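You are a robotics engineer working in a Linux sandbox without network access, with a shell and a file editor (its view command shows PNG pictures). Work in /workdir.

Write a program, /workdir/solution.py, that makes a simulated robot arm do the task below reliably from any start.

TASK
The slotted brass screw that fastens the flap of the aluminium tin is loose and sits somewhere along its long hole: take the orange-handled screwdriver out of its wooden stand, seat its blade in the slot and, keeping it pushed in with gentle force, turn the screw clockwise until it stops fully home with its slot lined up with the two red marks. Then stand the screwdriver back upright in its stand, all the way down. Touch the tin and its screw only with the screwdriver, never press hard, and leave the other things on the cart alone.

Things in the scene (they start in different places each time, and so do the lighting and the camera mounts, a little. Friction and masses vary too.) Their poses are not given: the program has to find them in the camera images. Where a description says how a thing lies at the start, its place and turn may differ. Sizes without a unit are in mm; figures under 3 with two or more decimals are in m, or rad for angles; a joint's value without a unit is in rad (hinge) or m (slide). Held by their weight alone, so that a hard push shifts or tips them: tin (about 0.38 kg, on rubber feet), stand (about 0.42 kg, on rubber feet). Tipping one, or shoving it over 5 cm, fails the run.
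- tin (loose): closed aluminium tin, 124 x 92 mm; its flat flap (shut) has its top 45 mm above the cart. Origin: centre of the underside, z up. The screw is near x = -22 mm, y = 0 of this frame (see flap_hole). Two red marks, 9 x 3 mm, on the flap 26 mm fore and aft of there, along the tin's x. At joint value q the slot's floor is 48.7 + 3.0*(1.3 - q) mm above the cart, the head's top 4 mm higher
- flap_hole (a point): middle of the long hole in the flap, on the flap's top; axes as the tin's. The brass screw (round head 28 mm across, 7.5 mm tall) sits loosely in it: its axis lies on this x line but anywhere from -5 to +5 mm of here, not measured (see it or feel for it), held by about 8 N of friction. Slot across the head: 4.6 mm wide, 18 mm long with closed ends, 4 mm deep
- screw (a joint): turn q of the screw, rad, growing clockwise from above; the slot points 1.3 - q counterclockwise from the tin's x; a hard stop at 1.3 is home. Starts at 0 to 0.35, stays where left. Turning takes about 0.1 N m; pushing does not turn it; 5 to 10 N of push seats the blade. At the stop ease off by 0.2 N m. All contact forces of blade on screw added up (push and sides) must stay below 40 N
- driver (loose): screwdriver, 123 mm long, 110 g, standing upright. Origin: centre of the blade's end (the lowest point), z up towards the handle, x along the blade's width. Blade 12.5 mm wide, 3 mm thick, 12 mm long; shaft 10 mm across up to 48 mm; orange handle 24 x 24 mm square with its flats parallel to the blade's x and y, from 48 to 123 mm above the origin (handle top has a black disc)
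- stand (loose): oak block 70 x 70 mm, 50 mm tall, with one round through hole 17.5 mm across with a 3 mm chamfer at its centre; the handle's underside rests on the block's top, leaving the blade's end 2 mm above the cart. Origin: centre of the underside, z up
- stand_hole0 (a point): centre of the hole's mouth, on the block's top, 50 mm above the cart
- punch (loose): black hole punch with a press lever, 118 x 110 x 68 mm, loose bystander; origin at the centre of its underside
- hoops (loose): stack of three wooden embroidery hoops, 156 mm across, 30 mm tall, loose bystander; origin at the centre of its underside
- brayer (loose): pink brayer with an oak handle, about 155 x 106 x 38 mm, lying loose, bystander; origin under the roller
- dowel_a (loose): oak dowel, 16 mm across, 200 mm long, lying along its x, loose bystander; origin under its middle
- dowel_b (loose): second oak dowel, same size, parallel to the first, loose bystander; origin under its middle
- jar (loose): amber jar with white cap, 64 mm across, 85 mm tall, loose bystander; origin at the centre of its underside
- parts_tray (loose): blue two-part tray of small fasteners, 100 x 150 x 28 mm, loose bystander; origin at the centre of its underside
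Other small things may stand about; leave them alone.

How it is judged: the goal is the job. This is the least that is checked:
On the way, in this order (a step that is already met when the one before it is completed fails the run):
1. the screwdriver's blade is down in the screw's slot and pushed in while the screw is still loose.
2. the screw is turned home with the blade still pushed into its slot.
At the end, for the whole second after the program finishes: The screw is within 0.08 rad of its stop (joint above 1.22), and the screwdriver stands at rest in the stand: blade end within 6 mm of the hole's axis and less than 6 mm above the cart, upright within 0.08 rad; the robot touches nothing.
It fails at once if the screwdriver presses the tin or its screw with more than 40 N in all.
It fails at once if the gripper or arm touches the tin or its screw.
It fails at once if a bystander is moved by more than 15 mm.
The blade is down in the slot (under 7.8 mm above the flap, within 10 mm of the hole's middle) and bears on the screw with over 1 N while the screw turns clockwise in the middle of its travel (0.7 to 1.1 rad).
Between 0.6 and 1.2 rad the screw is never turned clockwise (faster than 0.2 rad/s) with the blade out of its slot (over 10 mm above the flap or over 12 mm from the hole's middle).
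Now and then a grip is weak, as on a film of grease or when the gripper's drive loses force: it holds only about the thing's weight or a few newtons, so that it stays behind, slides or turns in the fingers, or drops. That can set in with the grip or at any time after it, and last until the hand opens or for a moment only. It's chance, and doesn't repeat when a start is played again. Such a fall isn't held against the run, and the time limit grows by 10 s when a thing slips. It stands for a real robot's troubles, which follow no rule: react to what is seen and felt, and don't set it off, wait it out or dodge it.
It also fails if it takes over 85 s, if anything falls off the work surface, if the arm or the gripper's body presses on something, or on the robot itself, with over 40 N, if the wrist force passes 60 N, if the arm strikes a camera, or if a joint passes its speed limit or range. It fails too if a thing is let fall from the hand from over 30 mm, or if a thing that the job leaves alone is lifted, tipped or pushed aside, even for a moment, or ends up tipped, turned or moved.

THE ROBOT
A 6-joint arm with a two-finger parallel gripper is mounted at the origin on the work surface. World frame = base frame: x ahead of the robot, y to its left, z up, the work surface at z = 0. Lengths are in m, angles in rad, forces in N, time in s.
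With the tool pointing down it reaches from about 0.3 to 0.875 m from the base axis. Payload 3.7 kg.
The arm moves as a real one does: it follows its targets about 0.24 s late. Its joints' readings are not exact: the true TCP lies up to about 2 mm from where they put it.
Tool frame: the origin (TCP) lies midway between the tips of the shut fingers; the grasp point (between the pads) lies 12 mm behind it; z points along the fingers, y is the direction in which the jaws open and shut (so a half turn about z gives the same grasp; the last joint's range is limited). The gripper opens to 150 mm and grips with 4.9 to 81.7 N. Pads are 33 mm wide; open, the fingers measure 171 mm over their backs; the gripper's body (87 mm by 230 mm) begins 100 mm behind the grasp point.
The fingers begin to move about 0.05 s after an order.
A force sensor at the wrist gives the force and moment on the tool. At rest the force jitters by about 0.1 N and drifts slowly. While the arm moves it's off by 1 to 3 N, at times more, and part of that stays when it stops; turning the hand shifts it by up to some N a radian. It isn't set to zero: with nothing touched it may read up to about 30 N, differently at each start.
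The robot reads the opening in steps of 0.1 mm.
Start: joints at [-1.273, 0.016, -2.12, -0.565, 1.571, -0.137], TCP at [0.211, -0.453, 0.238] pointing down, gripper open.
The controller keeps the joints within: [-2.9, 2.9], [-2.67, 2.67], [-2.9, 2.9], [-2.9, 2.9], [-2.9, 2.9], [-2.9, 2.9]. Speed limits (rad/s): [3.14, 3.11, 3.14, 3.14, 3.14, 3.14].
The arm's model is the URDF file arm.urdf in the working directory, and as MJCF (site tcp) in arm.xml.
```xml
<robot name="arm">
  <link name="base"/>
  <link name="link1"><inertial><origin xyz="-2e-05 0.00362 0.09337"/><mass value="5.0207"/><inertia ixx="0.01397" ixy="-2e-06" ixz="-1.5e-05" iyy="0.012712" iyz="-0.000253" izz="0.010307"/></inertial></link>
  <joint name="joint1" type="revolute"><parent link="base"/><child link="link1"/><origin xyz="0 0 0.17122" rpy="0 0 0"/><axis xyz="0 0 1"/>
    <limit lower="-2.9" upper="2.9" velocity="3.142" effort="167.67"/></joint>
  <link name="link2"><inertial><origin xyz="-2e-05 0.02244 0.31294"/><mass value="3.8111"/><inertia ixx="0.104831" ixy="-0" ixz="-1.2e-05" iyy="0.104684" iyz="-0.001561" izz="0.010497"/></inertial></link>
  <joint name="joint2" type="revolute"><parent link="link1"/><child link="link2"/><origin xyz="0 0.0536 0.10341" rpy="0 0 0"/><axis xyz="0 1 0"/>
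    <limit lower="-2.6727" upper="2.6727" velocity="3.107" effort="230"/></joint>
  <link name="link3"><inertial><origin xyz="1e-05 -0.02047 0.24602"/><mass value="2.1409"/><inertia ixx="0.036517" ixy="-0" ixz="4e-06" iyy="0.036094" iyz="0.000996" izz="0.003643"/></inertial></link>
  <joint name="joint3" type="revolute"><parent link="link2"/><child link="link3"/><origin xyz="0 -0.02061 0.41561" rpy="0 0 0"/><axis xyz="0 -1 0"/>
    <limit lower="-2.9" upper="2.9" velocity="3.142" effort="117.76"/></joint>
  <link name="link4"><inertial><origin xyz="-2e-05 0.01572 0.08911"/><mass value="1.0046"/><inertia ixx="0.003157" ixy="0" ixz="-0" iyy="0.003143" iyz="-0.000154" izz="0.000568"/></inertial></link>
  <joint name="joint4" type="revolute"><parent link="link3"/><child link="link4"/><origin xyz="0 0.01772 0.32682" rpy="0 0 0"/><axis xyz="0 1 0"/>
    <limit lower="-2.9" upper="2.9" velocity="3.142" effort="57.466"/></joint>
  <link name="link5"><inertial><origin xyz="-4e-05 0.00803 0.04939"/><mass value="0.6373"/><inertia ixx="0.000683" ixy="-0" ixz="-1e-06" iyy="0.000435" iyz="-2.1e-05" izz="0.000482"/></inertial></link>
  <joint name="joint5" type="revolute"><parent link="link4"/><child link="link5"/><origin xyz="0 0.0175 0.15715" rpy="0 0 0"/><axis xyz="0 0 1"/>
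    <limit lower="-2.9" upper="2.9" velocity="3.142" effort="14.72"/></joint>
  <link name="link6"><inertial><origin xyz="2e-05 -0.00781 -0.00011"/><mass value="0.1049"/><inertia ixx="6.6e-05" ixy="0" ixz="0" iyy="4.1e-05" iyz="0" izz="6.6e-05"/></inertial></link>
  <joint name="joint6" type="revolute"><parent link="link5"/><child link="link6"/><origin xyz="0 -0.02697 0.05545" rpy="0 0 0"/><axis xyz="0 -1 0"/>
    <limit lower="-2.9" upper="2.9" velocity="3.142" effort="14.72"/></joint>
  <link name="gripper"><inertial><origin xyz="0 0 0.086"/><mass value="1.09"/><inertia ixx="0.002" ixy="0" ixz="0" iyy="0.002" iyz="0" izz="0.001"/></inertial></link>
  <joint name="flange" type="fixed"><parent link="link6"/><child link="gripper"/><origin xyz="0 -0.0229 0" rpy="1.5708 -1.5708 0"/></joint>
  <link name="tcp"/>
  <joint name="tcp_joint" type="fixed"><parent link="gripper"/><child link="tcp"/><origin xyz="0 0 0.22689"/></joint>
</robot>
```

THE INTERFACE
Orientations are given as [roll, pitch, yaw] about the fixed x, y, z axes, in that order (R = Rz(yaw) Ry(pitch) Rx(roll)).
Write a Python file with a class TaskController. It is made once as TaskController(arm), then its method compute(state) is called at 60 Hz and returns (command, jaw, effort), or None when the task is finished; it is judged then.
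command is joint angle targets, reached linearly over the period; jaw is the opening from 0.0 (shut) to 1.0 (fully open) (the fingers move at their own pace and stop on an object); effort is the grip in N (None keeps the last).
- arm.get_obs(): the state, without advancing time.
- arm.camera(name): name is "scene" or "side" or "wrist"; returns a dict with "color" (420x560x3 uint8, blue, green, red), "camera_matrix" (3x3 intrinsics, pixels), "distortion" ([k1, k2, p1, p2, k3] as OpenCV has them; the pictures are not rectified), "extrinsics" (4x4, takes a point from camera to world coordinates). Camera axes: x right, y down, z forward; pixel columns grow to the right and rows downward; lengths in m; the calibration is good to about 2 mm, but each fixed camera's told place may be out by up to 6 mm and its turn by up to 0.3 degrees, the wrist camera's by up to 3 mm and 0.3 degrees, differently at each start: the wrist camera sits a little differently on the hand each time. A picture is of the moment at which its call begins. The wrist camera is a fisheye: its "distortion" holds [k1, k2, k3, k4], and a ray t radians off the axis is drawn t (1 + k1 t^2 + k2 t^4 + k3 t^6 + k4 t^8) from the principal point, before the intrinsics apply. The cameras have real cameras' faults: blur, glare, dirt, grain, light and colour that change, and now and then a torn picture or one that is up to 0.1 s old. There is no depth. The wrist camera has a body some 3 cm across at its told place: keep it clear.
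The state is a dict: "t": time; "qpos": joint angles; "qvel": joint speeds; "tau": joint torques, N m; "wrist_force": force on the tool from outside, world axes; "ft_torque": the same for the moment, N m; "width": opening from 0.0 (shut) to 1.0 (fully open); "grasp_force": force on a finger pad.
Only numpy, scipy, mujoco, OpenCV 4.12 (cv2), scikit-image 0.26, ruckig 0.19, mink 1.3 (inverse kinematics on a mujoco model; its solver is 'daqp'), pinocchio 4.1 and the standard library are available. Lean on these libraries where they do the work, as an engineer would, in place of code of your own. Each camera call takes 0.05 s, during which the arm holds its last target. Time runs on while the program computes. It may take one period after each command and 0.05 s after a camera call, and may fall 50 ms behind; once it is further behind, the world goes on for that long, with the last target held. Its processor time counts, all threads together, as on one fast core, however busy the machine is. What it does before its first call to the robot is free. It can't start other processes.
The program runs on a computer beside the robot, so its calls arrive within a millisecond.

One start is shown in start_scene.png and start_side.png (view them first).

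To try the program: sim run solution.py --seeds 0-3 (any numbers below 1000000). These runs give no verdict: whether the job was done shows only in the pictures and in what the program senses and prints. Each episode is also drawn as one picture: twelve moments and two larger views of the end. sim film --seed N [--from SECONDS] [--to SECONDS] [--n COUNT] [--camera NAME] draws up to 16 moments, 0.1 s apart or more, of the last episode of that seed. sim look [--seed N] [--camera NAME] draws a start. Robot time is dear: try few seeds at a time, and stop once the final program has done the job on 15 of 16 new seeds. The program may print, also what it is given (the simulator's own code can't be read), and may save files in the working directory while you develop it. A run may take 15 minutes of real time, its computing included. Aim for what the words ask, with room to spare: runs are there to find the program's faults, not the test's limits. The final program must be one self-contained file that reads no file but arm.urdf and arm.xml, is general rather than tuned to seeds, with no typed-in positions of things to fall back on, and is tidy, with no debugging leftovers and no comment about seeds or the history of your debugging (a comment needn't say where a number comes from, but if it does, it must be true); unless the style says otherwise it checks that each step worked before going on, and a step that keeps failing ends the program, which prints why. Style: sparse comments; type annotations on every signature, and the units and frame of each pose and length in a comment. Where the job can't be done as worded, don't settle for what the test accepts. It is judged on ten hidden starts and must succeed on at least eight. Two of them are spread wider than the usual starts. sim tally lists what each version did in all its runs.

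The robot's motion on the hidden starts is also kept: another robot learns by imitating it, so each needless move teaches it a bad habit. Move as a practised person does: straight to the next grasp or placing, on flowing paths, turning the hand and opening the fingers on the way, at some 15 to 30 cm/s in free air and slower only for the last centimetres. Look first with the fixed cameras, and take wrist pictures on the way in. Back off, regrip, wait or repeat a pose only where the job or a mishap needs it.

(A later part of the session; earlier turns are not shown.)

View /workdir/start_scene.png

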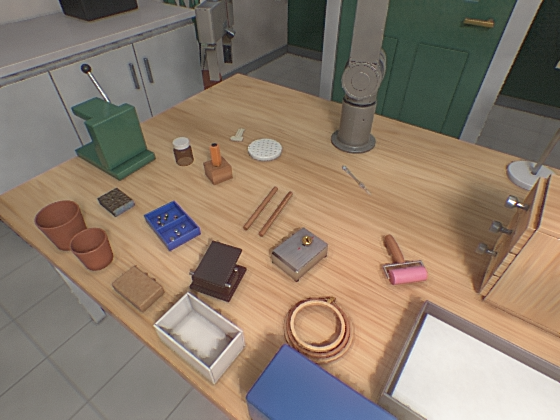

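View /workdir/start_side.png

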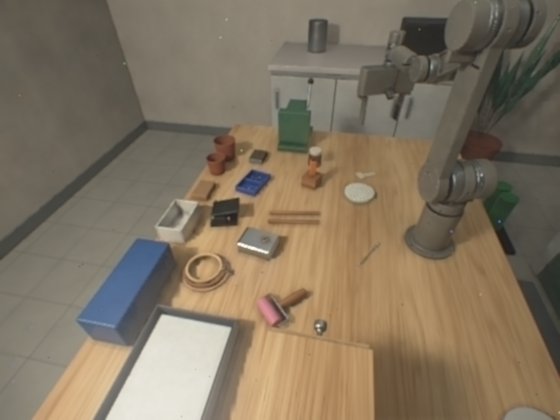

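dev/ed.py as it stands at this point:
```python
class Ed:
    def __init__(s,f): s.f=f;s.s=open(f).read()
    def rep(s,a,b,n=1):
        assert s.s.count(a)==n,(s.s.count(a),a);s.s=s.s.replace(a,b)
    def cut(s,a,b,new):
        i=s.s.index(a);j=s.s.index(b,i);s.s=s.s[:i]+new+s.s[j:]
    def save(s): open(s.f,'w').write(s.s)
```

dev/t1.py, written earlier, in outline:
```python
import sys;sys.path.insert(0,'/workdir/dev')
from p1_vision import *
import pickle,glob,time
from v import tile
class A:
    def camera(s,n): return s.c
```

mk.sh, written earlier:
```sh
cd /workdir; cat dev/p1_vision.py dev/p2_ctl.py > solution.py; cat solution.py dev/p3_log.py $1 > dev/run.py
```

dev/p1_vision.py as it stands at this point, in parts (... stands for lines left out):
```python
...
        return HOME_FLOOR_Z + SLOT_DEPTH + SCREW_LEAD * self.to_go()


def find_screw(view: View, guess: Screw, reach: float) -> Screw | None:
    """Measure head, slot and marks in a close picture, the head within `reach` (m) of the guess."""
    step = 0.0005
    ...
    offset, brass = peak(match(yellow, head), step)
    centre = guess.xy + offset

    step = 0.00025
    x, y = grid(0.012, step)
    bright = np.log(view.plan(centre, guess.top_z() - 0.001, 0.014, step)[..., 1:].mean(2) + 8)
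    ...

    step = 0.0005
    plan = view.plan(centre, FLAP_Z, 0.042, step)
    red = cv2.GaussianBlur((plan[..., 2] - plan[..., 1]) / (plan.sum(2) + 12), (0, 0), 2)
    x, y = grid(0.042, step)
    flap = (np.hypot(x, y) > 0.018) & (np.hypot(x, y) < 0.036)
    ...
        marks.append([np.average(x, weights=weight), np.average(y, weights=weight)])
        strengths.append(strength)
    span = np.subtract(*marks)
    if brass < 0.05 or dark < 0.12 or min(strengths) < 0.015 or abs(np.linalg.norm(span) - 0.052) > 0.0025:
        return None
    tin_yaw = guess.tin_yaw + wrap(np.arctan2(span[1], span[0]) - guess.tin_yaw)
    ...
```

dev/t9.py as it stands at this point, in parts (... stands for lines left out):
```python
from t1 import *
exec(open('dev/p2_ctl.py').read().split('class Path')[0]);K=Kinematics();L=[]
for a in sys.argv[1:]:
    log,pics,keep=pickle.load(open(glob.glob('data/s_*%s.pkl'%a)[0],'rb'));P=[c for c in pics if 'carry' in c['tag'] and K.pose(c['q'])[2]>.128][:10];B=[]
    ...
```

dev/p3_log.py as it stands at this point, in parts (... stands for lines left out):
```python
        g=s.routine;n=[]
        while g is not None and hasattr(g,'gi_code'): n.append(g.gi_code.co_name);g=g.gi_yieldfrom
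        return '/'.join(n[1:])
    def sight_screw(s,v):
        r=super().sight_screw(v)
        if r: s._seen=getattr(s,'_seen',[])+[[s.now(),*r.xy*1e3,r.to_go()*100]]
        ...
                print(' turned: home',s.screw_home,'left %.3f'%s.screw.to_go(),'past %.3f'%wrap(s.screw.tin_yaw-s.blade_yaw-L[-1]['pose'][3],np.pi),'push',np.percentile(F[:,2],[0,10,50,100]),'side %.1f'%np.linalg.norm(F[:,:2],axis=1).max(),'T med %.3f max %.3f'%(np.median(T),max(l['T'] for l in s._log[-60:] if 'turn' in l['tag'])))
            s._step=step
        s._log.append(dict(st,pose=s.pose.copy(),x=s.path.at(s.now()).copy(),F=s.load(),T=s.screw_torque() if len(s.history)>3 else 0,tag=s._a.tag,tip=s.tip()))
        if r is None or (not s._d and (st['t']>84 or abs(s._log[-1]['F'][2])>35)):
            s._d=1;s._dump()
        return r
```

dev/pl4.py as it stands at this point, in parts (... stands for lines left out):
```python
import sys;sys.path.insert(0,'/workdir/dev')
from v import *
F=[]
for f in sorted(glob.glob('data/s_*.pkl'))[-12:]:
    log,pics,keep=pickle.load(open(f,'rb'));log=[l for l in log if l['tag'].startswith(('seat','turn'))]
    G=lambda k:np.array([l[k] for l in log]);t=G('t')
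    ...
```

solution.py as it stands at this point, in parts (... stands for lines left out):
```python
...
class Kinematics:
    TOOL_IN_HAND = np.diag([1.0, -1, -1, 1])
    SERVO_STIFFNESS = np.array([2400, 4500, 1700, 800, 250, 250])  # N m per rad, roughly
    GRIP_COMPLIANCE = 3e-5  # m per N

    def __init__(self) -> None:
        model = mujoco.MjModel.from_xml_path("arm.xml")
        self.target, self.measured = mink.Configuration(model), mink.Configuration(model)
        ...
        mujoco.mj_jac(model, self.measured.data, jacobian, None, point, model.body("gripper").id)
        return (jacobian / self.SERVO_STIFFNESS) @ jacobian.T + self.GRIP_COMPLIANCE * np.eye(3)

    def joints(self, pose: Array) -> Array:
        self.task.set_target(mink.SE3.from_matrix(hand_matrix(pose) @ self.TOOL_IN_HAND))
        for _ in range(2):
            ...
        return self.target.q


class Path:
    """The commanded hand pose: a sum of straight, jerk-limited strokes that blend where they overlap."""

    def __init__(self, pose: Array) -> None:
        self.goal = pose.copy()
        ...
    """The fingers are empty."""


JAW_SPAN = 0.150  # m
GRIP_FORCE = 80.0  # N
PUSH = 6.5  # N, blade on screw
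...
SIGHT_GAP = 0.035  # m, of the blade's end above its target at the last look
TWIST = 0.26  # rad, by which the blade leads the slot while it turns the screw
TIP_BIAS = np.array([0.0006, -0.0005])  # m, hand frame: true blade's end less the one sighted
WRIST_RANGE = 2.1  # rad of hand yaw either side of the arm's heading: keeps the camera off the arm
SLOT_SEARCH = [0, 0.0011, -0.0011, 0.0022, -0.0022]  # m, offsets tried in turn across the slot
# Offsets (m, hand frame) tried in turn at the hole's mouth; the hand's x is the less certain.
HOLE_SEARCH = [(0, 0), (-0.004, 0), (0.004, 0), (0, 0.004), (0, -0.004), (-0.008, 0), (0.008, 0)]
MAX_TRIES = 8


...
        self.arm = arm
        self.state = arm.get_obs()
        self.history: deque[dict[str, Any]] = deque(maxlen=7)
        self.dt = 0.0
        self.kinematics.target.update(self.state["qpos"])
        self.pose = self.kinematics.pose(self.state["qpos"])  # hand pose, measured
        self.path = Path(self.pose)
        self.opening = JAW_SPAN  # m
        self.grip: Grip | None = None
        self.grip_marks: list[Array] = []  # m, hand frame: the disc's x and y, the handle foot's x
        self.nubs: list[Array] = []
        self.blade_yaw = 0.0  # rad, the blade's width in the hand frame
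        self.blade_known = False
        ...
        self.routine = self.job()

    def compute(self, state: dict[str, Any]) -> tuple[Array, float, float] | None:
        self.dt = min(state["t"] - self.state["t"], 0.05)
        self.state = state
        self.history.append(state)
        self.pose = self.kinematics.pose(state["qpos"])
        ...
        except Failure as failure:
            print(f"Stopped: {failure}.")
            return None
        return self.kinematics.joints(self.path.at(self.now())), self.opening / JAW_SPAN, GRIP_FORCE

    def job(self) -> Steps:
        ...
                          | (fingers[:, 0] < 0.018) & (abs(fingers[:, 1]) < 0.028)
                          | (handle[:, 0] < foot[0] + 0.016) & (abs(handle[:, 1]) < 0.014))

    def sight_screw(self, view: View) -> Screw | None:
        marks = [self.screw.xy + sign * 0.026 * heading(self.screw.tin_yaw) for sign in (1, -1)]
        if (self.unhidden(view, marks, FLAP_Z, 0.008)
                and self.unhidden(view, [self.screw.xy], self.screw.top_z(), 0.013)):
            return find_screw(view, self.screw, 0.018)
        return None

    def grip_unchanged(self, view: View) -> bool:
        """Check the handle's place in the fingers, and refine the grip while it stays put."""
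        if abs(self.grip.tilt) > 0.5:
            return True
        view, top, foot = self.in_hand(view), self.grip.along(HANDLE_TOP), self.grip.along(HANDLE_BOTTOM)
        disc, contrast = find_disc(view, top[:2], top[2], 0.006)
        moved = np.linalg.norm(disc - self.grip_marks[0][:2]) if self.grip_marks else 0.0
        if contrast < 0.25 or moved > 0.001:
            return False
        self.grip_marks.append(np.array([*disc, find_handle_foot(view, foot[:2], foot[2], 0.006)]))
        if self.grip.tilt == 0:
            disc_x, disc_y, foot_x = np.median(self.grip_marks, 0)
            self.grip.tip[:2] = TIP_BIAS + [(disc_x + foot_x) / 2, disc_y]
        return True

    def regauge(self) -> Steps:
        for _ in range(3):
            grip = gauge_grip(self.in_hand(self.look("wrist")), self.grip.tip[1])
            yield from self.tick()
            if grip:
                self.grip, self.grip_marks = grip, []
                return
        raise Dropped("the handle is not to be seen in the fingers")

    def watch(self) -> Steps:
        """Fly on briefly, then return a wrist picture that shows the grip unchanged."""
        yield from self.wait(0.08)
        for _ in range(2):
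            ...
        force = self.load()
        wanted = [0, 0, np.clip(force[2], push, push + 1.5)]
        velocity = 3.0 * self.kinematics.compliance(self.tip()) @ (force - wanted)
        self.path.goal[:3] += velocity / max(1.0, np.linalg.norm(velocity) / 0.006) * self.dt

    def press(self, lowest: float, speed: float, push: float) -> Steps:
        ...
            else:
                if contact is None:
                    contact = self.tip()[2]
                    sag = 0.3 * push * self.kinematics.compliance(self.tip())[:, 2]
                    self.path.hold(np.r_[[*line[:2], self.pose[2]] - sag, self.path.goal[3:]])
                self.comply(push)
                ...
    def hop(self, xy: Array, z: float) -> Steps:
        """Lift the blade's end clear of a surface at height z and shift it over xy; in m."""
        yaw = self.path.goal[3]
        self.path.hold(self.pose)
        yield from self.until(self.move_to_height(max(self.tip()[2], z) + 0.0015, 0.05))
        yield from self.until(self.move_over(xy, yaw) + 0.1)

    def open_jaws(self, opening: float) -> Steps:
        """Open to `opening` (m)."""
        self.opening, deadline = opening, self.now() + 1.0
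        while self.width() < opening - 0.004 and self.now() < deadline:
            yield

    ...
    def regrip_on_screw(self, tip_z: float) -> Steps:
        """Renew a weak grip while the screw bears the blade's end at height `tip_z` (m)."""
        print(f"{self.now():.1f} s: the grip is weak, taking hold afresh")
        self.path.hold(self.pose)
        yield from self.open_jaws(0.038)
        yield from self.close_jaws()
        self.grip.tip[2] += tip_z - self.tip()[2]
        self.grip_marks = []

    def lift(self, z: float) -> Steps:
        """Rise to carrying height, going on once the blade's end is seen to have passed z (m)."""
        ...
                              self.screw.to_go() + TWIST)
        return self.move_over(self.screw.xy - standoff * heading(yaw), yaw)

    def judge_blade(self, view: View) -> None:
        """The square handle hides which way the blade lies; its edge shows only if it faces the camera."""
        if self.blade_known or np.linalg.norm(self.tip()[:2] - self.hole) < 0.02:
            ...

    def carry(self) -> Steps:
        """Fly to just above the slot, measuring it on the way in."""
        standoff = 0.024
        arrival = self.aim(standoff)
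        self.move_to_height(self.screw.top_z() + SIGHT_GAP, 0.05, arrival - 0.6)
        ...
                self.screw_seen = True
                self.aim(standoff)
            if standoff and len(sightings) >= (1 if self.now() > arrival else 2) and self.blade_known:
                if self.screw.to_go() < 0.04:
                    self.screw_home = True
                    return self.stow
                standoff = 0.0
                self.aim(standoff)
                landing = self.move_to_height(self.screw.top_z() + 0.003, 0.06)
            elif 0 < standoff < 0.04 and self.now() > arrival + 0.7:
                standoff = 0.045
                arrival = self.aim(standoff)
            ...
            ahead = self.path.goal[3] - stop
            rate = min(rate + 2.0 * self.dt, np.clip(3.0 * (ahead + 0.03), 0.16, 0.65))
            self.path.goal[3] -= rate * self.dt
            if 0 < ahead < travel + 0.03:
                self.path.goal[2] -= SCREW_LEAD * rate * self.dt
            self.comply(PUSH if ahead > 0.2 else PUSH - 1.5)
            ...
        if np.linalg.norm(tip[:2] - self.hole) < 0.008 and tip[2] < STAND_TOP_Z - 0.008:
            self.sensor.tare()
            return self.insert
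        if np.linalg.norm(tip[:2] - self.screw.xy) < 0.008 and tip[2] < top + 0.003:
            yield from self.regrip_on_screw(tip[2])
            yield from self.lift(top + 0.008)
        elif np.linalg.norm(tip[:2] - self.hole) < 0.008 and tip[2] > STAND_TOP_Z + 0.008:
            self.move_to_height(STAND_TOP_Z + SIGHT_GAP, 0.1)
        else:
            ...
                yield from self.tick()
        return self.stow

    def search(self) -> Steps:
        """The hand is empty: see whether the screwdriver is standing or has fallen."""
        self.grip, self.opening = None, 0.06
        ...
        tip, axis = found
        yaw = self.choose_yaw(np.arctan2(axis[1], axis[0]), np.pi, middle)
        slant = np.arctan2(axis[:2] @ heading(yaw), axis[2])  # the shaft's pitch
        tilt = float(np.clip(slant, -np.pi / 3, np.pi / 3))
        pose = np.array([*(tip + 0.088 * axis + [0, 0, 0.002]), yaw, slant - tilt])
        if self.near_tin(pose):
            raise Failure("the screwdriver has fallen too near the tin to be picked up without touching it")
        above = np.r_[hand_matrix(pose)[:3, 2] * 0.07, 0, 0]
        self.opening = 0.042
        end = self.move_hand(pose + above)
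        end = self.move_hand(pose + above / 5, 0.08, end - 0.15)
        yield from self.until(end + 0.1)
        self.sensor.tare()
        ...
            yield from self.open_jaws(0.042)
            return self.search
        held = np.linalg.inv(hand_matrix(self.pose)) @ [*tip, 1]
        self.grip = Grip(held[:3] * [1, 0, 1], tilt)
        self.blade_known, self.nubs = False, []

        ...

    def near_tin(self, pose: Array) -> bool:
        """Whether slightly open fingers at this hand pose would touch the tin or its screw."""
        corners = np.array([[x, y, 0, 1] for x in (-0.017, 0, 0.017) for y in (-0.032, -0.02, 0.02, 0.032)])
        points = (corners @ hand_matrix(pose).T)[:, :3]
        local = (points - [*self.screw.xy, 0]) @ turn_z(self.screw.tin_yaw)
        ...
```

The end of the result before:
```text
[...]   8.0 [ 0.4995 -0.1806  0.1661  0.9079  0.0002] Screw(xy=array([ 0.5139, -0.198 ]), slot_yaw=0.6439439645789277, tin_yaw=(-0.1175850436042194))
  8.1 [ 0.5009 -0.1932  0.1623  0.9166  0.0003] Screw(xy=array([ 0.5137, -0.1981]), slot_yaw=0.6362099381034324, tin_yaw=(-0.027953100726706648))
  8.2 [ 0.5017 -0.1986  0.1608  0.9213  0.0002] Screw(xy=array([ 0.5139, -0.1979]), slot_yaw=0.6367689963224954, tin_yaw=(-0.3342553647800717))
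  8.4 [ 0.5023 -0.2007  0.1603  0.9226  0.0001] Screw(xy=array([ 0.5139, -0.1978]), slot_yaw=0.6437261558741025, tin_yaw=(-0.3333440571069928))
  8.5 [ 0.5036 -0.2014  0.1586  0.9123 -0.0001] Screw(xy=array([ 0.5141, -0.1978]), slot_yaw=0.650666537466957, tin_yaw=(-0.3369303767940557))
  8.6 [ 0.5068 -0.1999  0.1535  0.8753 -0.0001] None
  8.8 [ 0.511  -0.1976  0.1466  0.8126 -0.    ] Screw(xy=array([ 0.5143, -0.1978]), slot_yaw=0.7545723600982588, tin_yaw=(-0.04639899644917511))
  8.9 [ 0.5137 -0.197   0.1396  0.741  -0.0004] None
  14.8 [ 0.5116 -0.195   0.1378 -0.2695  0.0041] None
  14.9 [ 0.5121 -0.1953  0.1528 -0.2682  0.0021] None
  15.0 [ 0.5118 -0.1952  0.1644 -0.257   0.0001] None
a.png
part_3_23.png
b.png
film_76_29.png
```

View /workdir/pics/part_3_23.png

View /workdir/pics/film_76_23.png

View /workdir/pics/a.png

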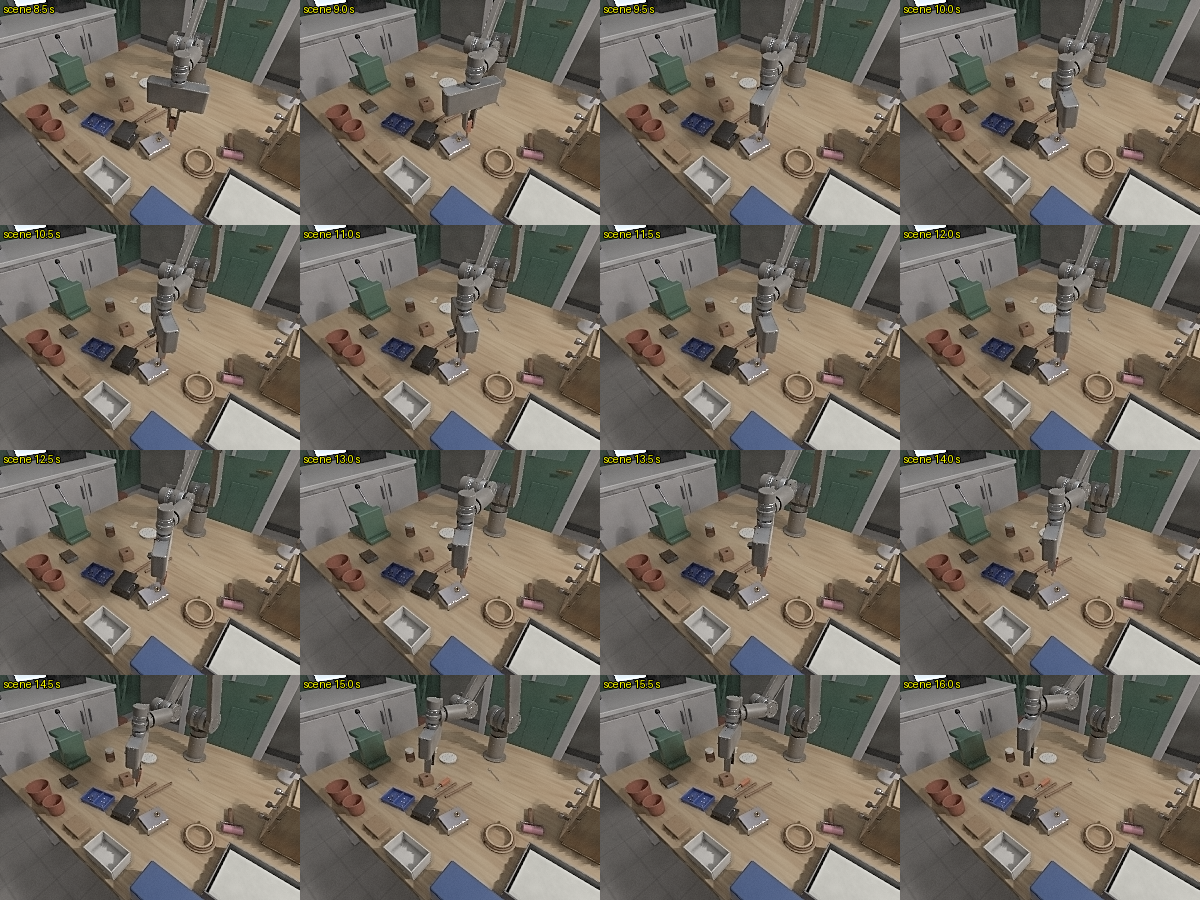

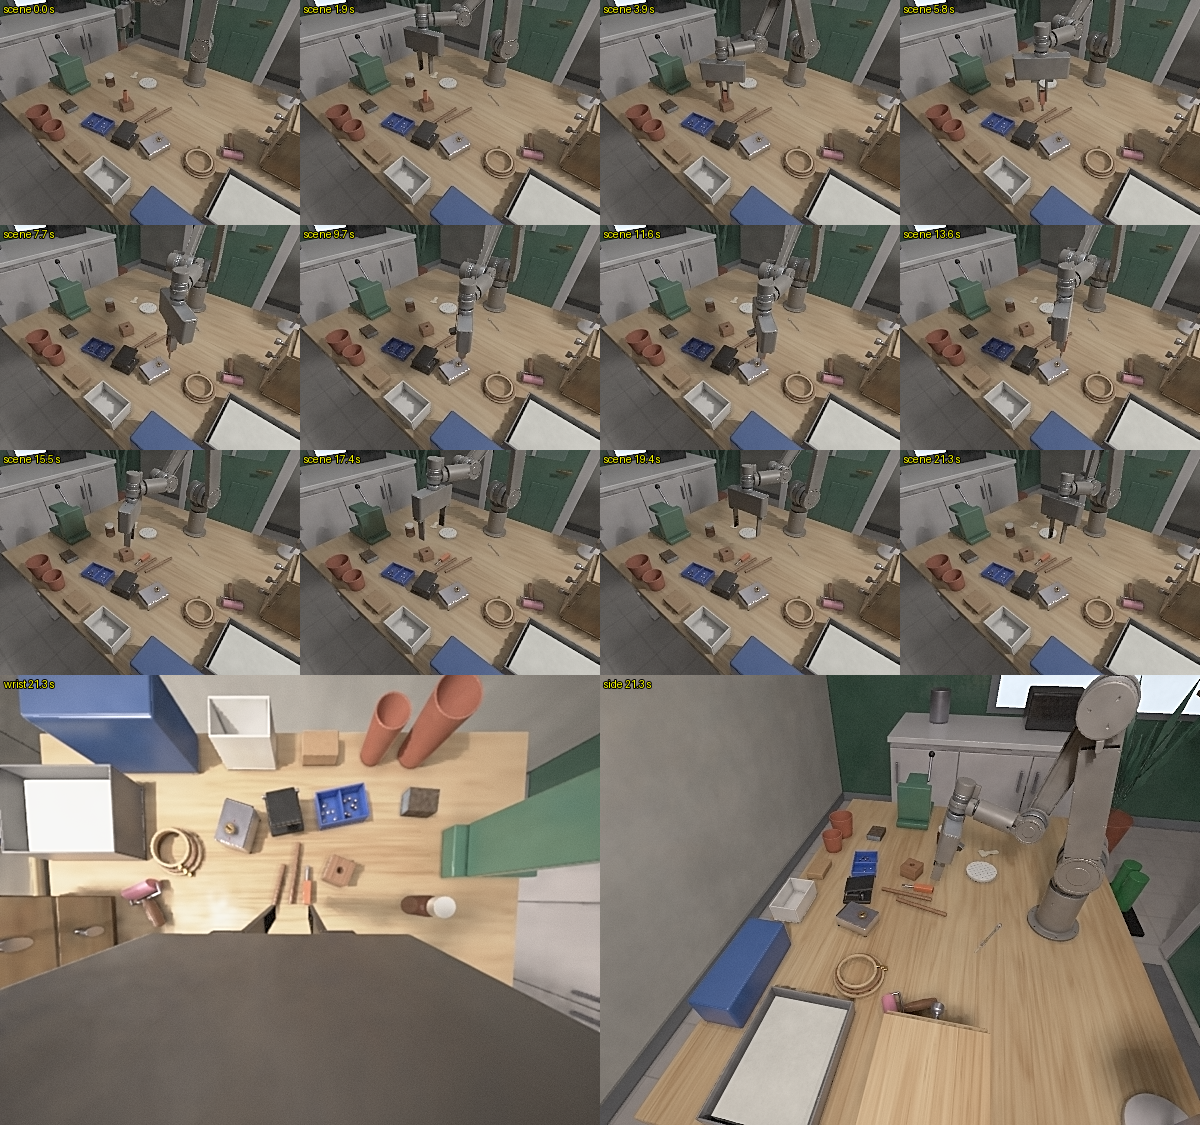

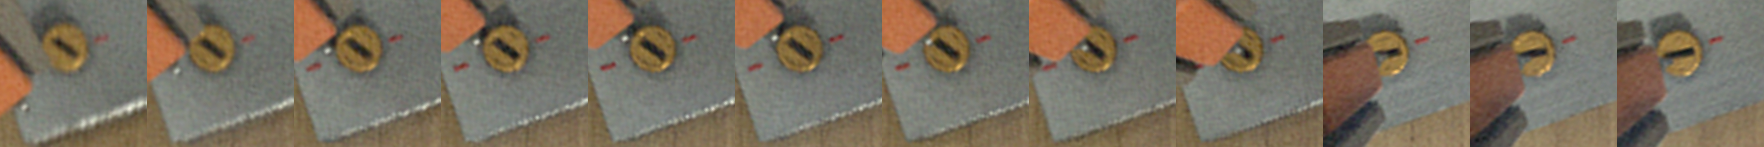

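```bash
cd /workdir; python3 - <<'E'
import sys;sys.path.insert(0,'dev')
from ed import Ed
e=Ed('dev/p1_vision.py')
e.cut("def find_screw","    step = 0.00025",'''def find_head(view: View, guess: Screw) -> Array | None:
    """Rough xy (m) of the brass head near the guess, in a close picture."""
    step = 0.0005
    radius = np.hypot(*grid(0.019, step))
    head = contrast_kernel((radius > 0.009) & (radius < 0.014), (radius > 0.014) & (radius < 0.019))
    yellow = yellowness(view.plan(guess.xy, guess.top_z() - 0.003, 0.041, step))
    offset, brass = peak(match(yellow, head), step)
    return guess.xy + offset if brass > 0.05 else None


def find_screw(view: View, centre: Array, guess: Screw) -> Screw | None:
    """Measure the slot and the red marks round a head at `centre` (xy, m)."""
''')
e.rep("(plan[..., 2] - plan[..., 1]) / (plan.sum(2) + 12)","plan @ np.float32([1.2, -2.2, 1]) / (plan.sum(2) + 12)")
e.rep("if brass < 0.05 or dark","if dark")
e.save()
e=Ed('dev/p2_ctl.py')
e.cut("    def sight_screw","    def grip_unchanged",'''    def sight_screw(self, view: View) -> Screw | None:
        """Measure the screw if head and marks are in sight; the head alone corrects a first guess."""
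        if not self.unhidden(view, [self.screw.xy], self.screw.top_z(), 0.012):
            return None
        if (head := find_head(view, self.screw)) is None:
            return None
        if not self.screw_seen:
            self.screw.xy = head
        marks = [head + sign * 0.026 * heading(self.screw.tin_yaw) for sign in (1, -1)]
        if self.unhidden(view, marks, FLAP_Z, 0.008) and self.unhidden(view, [head], self.screw.top_z(), 0.012):
            return find_screw(view, head, self.screw)
        return None

''')
e.cut("    def regauge","    def watch",'''    def regauge(self) -> Steps:
        for _ in range(8):
            grip = gauge_grip(self.in_hand(self.look("wrist")), self.grip.tip[1])
            yield from self.tick()
            if grip:
                self.grip, self.grip_marks = grip, []
                return
            yield from self.wait(0.05)
        raise Failure("the fingers hold something, but the handle is not to be seen in them")

''')
e.rep("WRIST_RANGE = 2.1  # rad of hand yaw either side of the arm's heading: keeps the camera off the arm","WRIST_RANGE = 2.6  # rad of hand yaw either side of the arm's heading")
e.cut("    def aim(","    def judge_blade",'''    def aim(self, standoff: float, afresh: bool = False) -> float:
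        """Steer the blade in line with the slot, `standoff` m short of it as the camera sees it.

        Only when aiming `afresh` may the hand change to the equivalent yaw half a turn away."""
        if standoff and self.blade_yaw:
            standoff += 0.014  # the near mark would lie behind the handle
        yaw = self.path.goal[3] + wrap(self.screw.slot_yaw - self.blade_yaw - self.path.goal[3], np.pi)
        if afresh:
            yaw = self.choose_yaw(yaw, np.pi, self.screw.xy, self.screw.to_go() + TWIST)
        return self.move_over(self.screw.xy - standoff * heading(yaw), yaw)

''')
e.cut("        standoff = 0.024","                if self.screw.to_go() < 0.04",'''        standoff = 0.026
        arrival = self.aim(standoff, afresh=True)
        self.move_to_height(self.screw.top_z() + SIGHT_GAP, 0.05, arrival - 0.6)
        sightings, landing = [], np.inf
        while self.now() < landing - 0.1:
            view = yield from self.watch()
            assumed = self.blade_yaw
            self.judge_blade(view)
            off = abs(self.pose - self.path.goal)
            if self.blade_yaw != assumed:
                arrival, sightings = max(arrival, self.aim(standoff, afresh=True)), []
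            elif off[:2].max() < 0.04 and off[3] < 0.25:
                if seen := self.sight_screw(view):
                    sightings.append([*seen.xy, seen.slot_yaw, seen.tin_yaw])
                    x, y, slot_yaw, tin_yaw = np.median(sightings[-5:], 0)
                    self.screw, self.screw_seen = Screw(np.array([x, y]), slot_yaw, tin_yaw), True
                self.aim(standoff)
            agreed = len(sightings) > 1 and np.all(np.ptp(sightings[-2:], axis=0) < [0.0012, 0.0012, 0.1, 0.05])
            if standoff and agreed and self.blade_known:
''')
e.rep("0 < standoff < 0.04 and self.now() > arrival + 0.7","0 < standoff < 0.04 and self.now() > arrival + 0.9")
e.cut('''        self.path.hold(self.pose)
        yield from self.open_jaws(0.038)''',"        self.grip.tip[2] +=",'''        self.path.hold(self.pose)
        for gap in (0.006, 0.014):
            yield from self.open_jaws(self.width() + gap)
            yield from self.close_jaws()
            if not self.weak():
                break
''')
e.rep("while self.width() < opening - 0.004","while self.width() < opening - 0.0045")
e.rep("self.path.goal[:3] += velocity / max","velocity[2] += 0.00015 * min(force[2] - 0.75 * push, 0)\n        self.path.goal[:3] += velocity / max")
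e.rep("0 < ahead < travel + 0.03","0 < ahead < travel + 0.05");e.rep("sag = 0.3 * push","sag = 0.2 * push")
# joint rate limit
e.cut("    def joints(self","\n\nclass Path",'''    def joints(self, pose: Array, dt: float) -> Array:
        """Joint targets for the hand pose, no further from the last ones than `dt` s allows."""
        last = self.target.q
        self.task.set_target(mink.SE3.from_matrix(hand_matrix(pose) @ self.TOOL_IN_HAND))
        for _ in range(2):
            velocity = mink.solve_ik(self.target, [self.task], 1.0, "daqp", 1e-6)
            self.target.integrate_inplace(velocity, 1.0)
        step = self.target.q - last
        self.target.update(last + step / max(1.0, abs(step).max() / (self.MAX_RATE * dt)))
        return self.target.q
''')
e.rep("    GRIP_COMPLIANCE = 3e-5  # m per N\n","    GRIP_COMPLIANCE = 3e-5  # m per N\n    MAX_RATE = 2.4  # rad/s\n")
e.rep("        return self.kinematics.joints(self.path.at(self.now())), self.opening / JAW_SPAN, GRIP_FORCE","        elapsed = min(self.now() - state[\"t\"] + PERIOD, 0.1)\n        return self.kinematics.joints(self.path.at(self.now()), elapsed), self.opening / JAW_SPAN, GRIP_FORCE")
e.rep("JAW_SPAN = ","PERIOD = 1 / 60  # s\nJAW_SPAN = ")
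e.rep("        self.dt = min(state[\"t\"] - self.state[\"t\"], 0.05)\n","");e.rep("        self.dt = 0.0\n","");e.s=e.s.replace("self.dt","PERIOD")
e.cut("        if np.linalg.norm(tip[:2] - self.screw.xy) < 0.008","        elif np.linalg",'''        if np.linalg.norm(tip[:2] - self.screw.xy) < 0.012 and (self.weak() or tip[2] < top + 0.003):
            yield from self.set_down(top)
            yield from self.regrip_on_screw(self.tip()[2])
            yield from self.regauge()
            yield from self.lift(top + 0.008)
''')
e.rep("    def search(",'''    def set_down(self, z: float) -> Steps:
        """Rest the blade's end on the screw, whose top is at height z (m)."""
        if self.tip()[2] > z + 0.007:
            yield from self.until(self.move_to_height(z + 0.005, 0.06))
        if self.tip()[2] > z - 0.002:
            yield from self.press(z - 0.006, 0.008, 3.0)

    def search(''')
e.rep("tilt = float(np.clip(slant, -np.pi / 3, np.pi / 3))","tilt = float(np.clip(slant, -MAX_TILT, MAX_TILT))")
e.rep("MAX_TRIES = 8","MAX_TILT = 1.17  # rad, between fingers and shaft when picking up a fallen screwdriver\nMAX_TRIES = 8")
e.rep("""        pose = np.array([*(tip + 0.088 * axis + [0, 0, 0.002]), yaw, slant - tilt])
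""","""        pose = np.array([*(tip + 0.09 * axis), yaw, slant - tilt])
        pose[:2] -= self.pad_middle * heading(yaw + np.pi / 2)
""")
e.rep("        self.opening = 0.042\n        end = self.move_hand(pose + above)\n","        self.opening = 0.033\n        end = self.move_hand(pose + above, 0.1)\n")
e.rep("self.grip = Grip(held[:3] * [1, 0, 1], tilt)","self.grip = Grip(np.array([held[0], self.pad_middle, held[2]]), tilt)")
e.rep("            self.grip.tip[:2] = TIP_BIAS + [(disc_x + foot_x) / 2, disc_y]\n","            self.grip.tip[:2] = TIP_BIAS + [(disc_x + foot_x) / 2, disc_y]\n            self.pad_middle = disc_y\n")
e.rep("gauge_grip(self.in_hand(self.look(\"wrist\")), self.grip.tip[1])","gauge_grip(self.in_hand(self.look(\"wrist\")), self.pad_middle)")
e.rep("        self.nubs: list","        self.pad_middle = 0.0  # m, hand frame: the y at which the wrist camera sees a held handle\n        self.nubs: list")
e.rep("for y in (-0.032, -0.02, 0.02, 0.032)","for y in (-0.028, -0.016, 0.016, 0.028)")
e.save()
e=Ed('dev/p3_log.py')
e.rep("abs(s._log[-1]['F'][2])>35","abs(s._log[-1]['F'][2])>35 or abs(st['qvel']).max()>2.8");e.save()
E
cat > dev/drop.py <<'E'
_L=TaskController
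class TaskController(_L):
    def compute(s,st):
        r=super().compute(st)
        if r is None: return r
        if s._step=='carry' and not hasattr(s,'_t0') and np.linalg.norm(s.tip()[:2]-s.hole)>.05+(int(s.hole[0]*1e5)%5)*.02: s._t0=st['t'];print('INJECT drop',st['t'])
        if hasattr(s,'_t0') and st['t']<s._t0+.3: return r[0],.2,r[2]
        return r
E
rm data/s_*; sh dev/mk.sh dev/drop.py; sim run dev/run.py --seeds 30-33
```

```text
seed 30: stopped at 85.00 s: out of time (85.0 s, 0.43 s of it while the program computed)
  peaks (forces smoothed over 0.04 s; joint_speed as a share of its limit): {'wrist_N': 56.76, 'joint_speed': 0.6}
  printed:
    INJECT drop 6.1333
    6.5 s, carry: the screwdriver has shifted in the fingers
    6.7 s, recover: the screwdriver has left the fingers
     seen 0.0:(0.0 0.0 0)
    LOG 1645666232 reach@0.2 grasp@4.0 carry@5.1 recover@6.5 search@6.7 retrieve@8.4
    15.1 s, retrieve: an unexpected knock
    15.6 s, search: an unexpected knock
    33.6 s: the blade is on the stand, feeling for the hole
    49.6 s: the screw is not where it was expected
    55.6 s: the screw is not where it was expected
    60.6 s: the grip is weak, taking hold afresh
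    61.9 s: the blade has not engaged the slot
    62.1 s, back_off: the screwdriver has shifted in the fingers
    62.4 s: the grip is weak, taking hold afresh
    78.5 s: the screw is not where it was expected
    82.5 s: the screw is not where it was expected
seed 31: ran (44.28 s, 1.75 s of it while the program computed)
  peaks (forces smoothed over 0.04 s; joint_speed as a share of its limit): {'wrist_N': 7.31, 'joint_speed': 0.49}
  printed:
    INJECT drop 6.2167
    6.5 s, carry: the screwdriver has shifted in the fingers
    6.7 s, recover: the screwdriver has left the fingers
    Stopped: the step 'search' keeps failing.
     seen 0.0:(0.0 0.0 0)
    LOG 1646013303 reach@0.2 grasp@4.1 carry@5.2 recover@6.5 search@6.7 retrieve@8.3 search@11.4 retrieve@13.0 search@15.9 retrieve@17.4 search@20.3 retrieve@21.9 search@24.8 retrieve@26.4 search@29.3 retrieve@30.9 search@33.8 retrieve@35.4 search@38.3 retrieve@39.9 @42.8
seed 32: ran (51.69 s, 0.31 s of it while the program computed)
  peaks (forces smoothed over 0.04 s; joint_speed as a share of its limit): {'wrist_N': 10.17, 'joint_speed': 0.62}
  printed:
    5.3 s, grasp: the grip has lost its force
    INJECT drop 8.45
    8.8 s, carry: the screwdriver has shifted in the fingers
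    8.9 s, recover: the screwdriver has left the fingers
    31.3 s, grasp: the grip has lost its force
     seated: depth 4.4 togo 1.17 graspyaw -1.10 blade 0.0 glint 0.18 n3 tip [  0.44  -0.28 -67.97] [ 0.63 -0.12]
     turned: home True left 0.000 past 0.314 push [ 1.13  3.46  6.06 10.84] side 3.1 T med 0.093 max 0.139
    50.3 s: the screw is home and the screwdriver is back in its stand.
     seen 35.9:(0.0 -0.0 117) 36.0:(0.1 0.0 117) 36.1:(0.0 0.0 118) 36.3:(-0.0 -0.0 115) 36.4:(0.1 0.3 118) 36.5:(0.1 0.2 112) 44.0:(0.1 0.0 -0) 44.1:(-0.2 0.1 -6)
    LOG 1645628803 reach@0.2 grasp@4.8 let_go@5.3 reach@5.5 grasp@6.5 carry@7.6 recover@8.8 search@8.9 retrieve@10.6 stow@21.0 insert@22.0 let_go@26.5 leave@26.7 reach@29.1 grasp@30.7 let_go@31.3 reach@31.5 grasp@32.4 carry@33.4 seat@36.9 turn@38.6 withdraw@42.5 stow@43.1 insert@46.5 let_go@49.1 leave@49.3 @50.3
seed 33: stopped at 95.01 s: out of time (95.01 s, 0.39 s of it while the program computed)
  peaks (forces smoothed over 0.04 s; joint_speed as a share of its limit): {'wrist_N': 13.46, 'joint_speed': 0.63}
  printed:
    INJECT drop 6.2083
    6.5 s, carry: the screwdriver has shifted in the fingers
    6.7 s, recover: the screwdriver has left the fingers
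    22.3 s: the blade is on the stand, feeling for the hole
    24.1 s: the blade is on the stand, feeling for the hole
    26.1 s: the blade is on the stand, feeling for the hole
    27.9 s: the blade is on the stand, feeling for the hole
    29.9 s: the blade is on the stand, feeling for the hole
    31.8 s: the blade is on the stand, feeling for the hole
    37.5 s: the blade is on the stand, feeling for the hole
    39.3 s: the blade is on the stand, feeling for the hole
    41.3 s: the blade is on the stand, feeling for the hole
    43.1 s: the blade is on the stand, feeling for the hole
    45.1 s: the blade is on the stand, feeling for the hole
    47.0 s: the blade is on the stand, feeling for the hole
    52.7 s: the blade is on the stand, feeling for the hole
    54.6 s: the blade is on the stand, feeling for the hole
    56.5 s: the blade is on the stand, feeling for the hole
    58.3 s: the blade is on the stand, feeling for the hole
    60.3 s: the blade is on the stand, feeling for the hole
    62.2 s: the blade is on the stand, feeling for the hole
    67.9 s: the blade is on the stand, feeling for the hole
    69.7 s: the blade is on the stand, feeling for the hole
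    71.7 s: the blade is on the stand, feeling for the hole
    73.5 s: the blade is on the stand, feeling for the hole
    75.5 s: the blade is on the stand, feeling for the hole
    77.4 s: the blade is on the stand, feeling for the hole
    83.1 s: the blade is on the stand, feeling for the hole
     seen 0.0:(0.0 0.0 0)
    LOG 1645622723 reach@0.2 grasp@4.1 carry@5.2 recover@6.5 search@6.7 retrieve@8.3 stow@19.8 insert@20.8 recover@34.6 stow@34.9 insert@36.0 recover@49.8 stow@50.1 insert@51.2 recover@65.0 stow@65.3 insert@66.4 recover@80.3 stow@80.5 insert@81.7
    85.1 s: the blade is on the stand, feeling for the hole
    87.0 s: the blade is on the stand, feeling for the hole
    88.9 s: the blade is on the stand, feeling for the hole
    90.8 s: the blade is on the stand, feeling for the hole
    92.8 s: the blade is on the stand, feeling for the hole
seed 30 drawn, picture: /workdir/pics/film_80_30.png
seed 31 drawn, picture: /workdir/pics/film_80_31.png
seed 32 drawn, picture: /workdir/pics/film_80_32.png
seed 33 drawn, picture: /workdir/pics/film_80_33.png
4 run
```

View /workdir/pics/film_80_30.png

View /workdir/pics/film_80_33.png

```bash
cd /workdir; cat > dev/t12.py <<'E'
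from t1 import *
L=[]
for f in sorted(glob.glob('data/s_*.pkl')):
    log,pics,keep=pickle.load(open(f,'rb'));S=[V(c) for c in pics if c['tag'].startswith('search') and c['name']!='wrist'][:2]
    if not S: continue
    r=spot_fallen([V(pics[0]),V(pics[1])],S);W=[V(c) for c in pics if c['tag'].startswith('retrieve')][:2]
    t=time.time();o=fit_fallen(W,r);print(f[-8:-4],r,o,time.time()-t)
    for v in [S[0]]+W:
        u=v.project(r[:3]);n=50 if v is S[0] else 120;k=400/(2*n)
        im=cv2.resize(cv2.getRectSubPix(v.image,(2*n,2*n),tuple(map(float,u))),(400,400));im=cv2.convertScaleAbs(im,alpha=110/im.mean())
        if o:
            for d in (0,.048,.123): cv2.circle(im,tuple(((v.project(o[0]+d*o[1])-u)*k+200).astype(int).tolist()),3,(0,255,0),-1)
        cv2.putText(im,f[-8:-4],(2,14),0,.5,(0,255,0));L.append(im)
cv2.imwrite('pics/a.png',tile(L,3 if len(L)<13 else 6))
E
python3 dev/t12.py
```

View /workdir/pics/a.png

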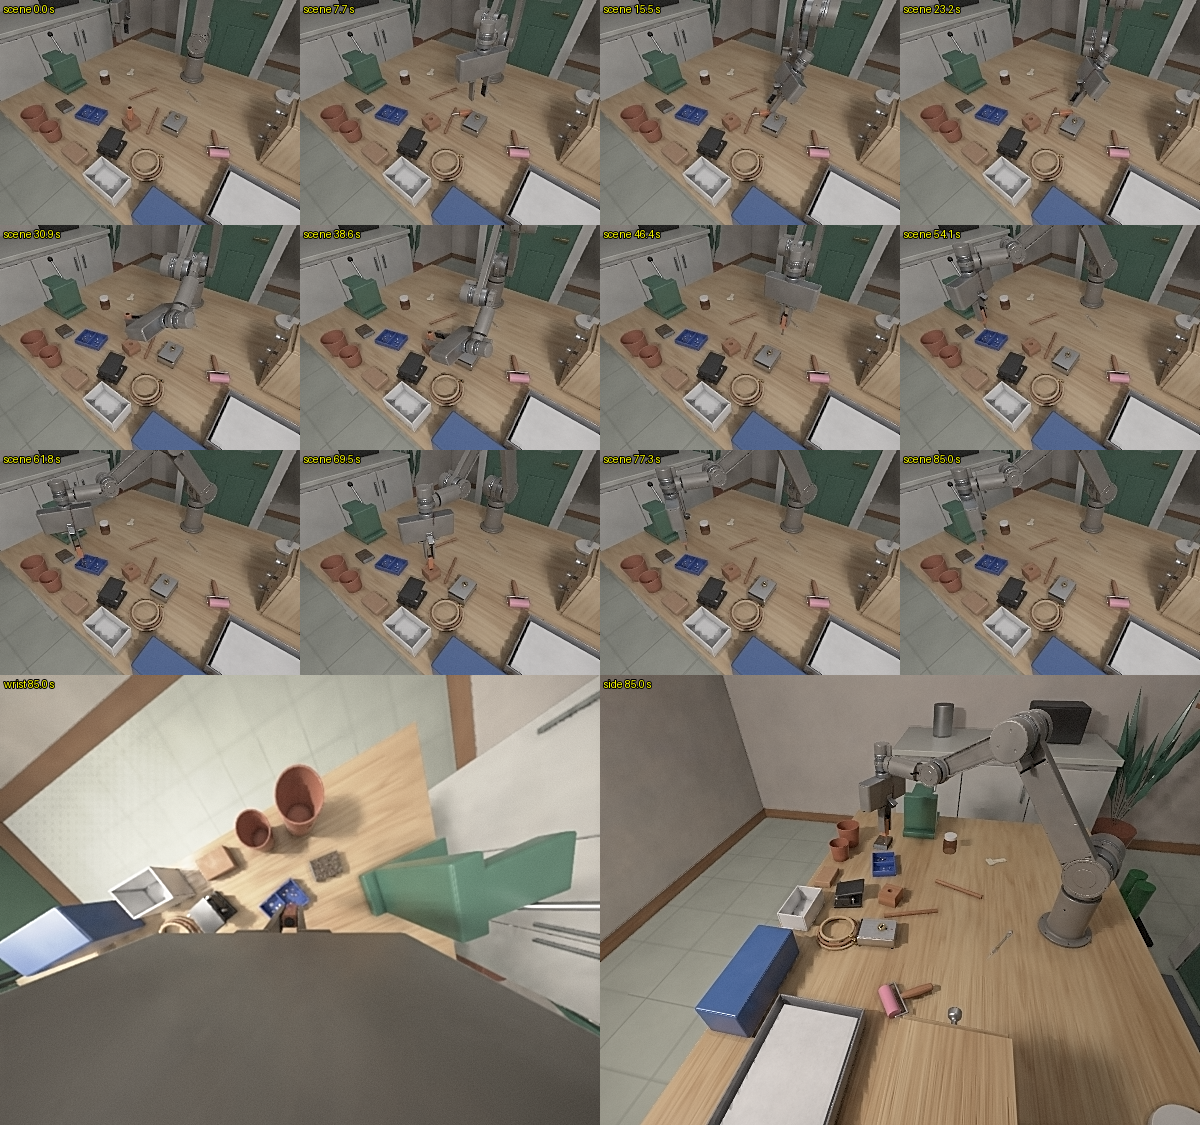

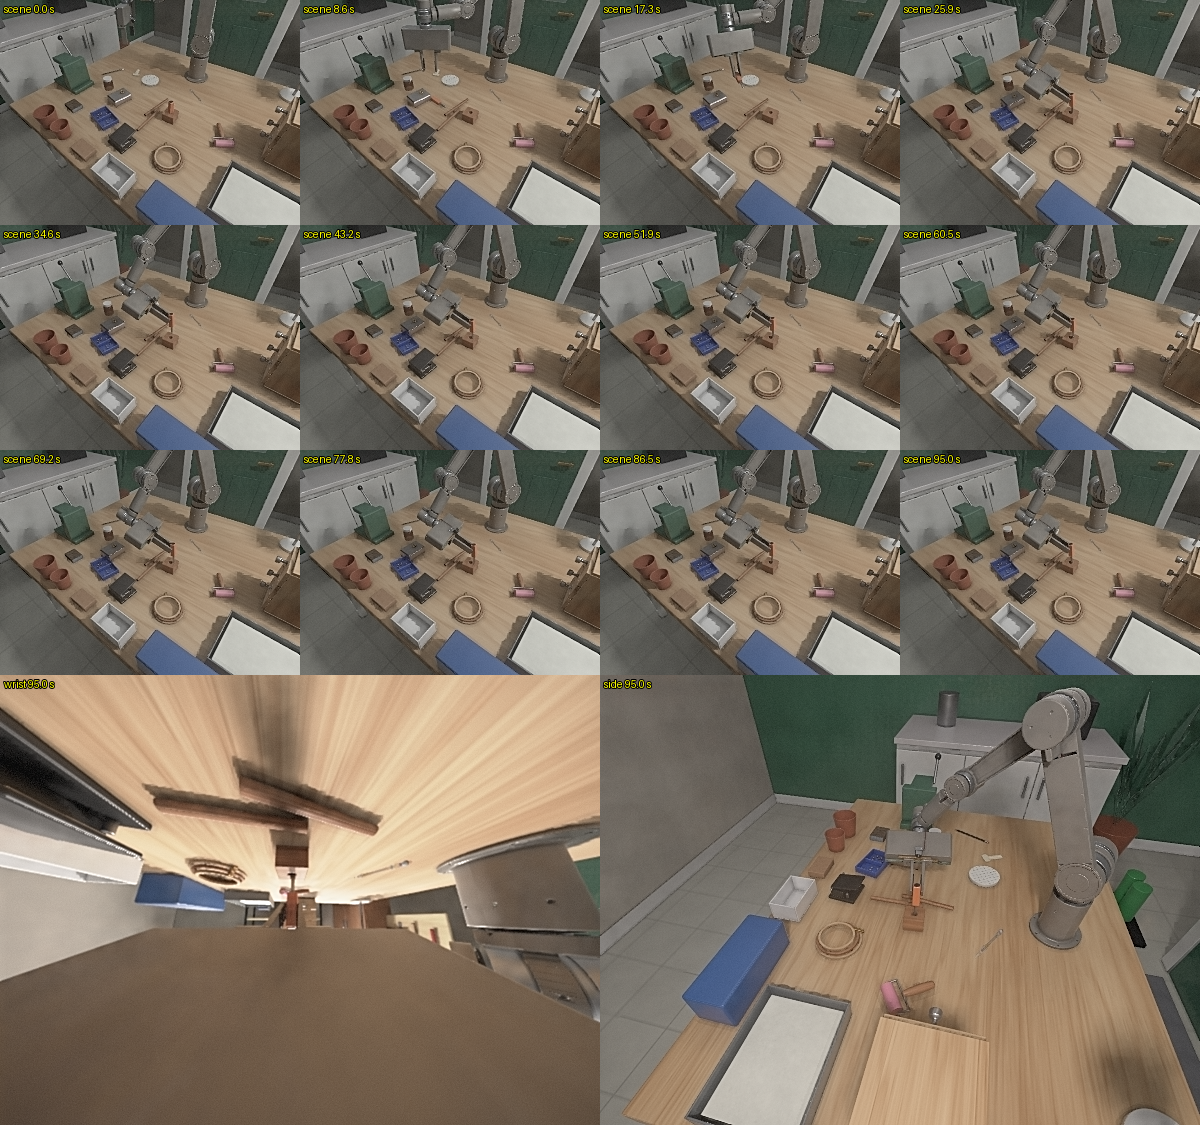

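```text
2723 [ 0.4885 -0.1628  0.012   1.309   0.    ] (array([ 0.5009, -0.0771,  0.0139]), array([-0.1243, -0.9921, -0.0158])) 0.05859112739562988
8803 [0.59   0.0392 0.012  0.5236 0.    ] (array([0.6768, 0.0737, 0.0109]), array([-0.9185, -0.3948,  0.0223])) 0.06403636932373047
6232 [0.4447 0.0648 0.012  2.618  0.    ] (array([0.5095, 0.0036, 0.0216]), array([-0.7361,  0.6724, -0.078 ])) 0.06617379188537598
3303 [ 0.4751 -0.1654  0.03    1.309   0.    ] None 0.08907866477966309
```

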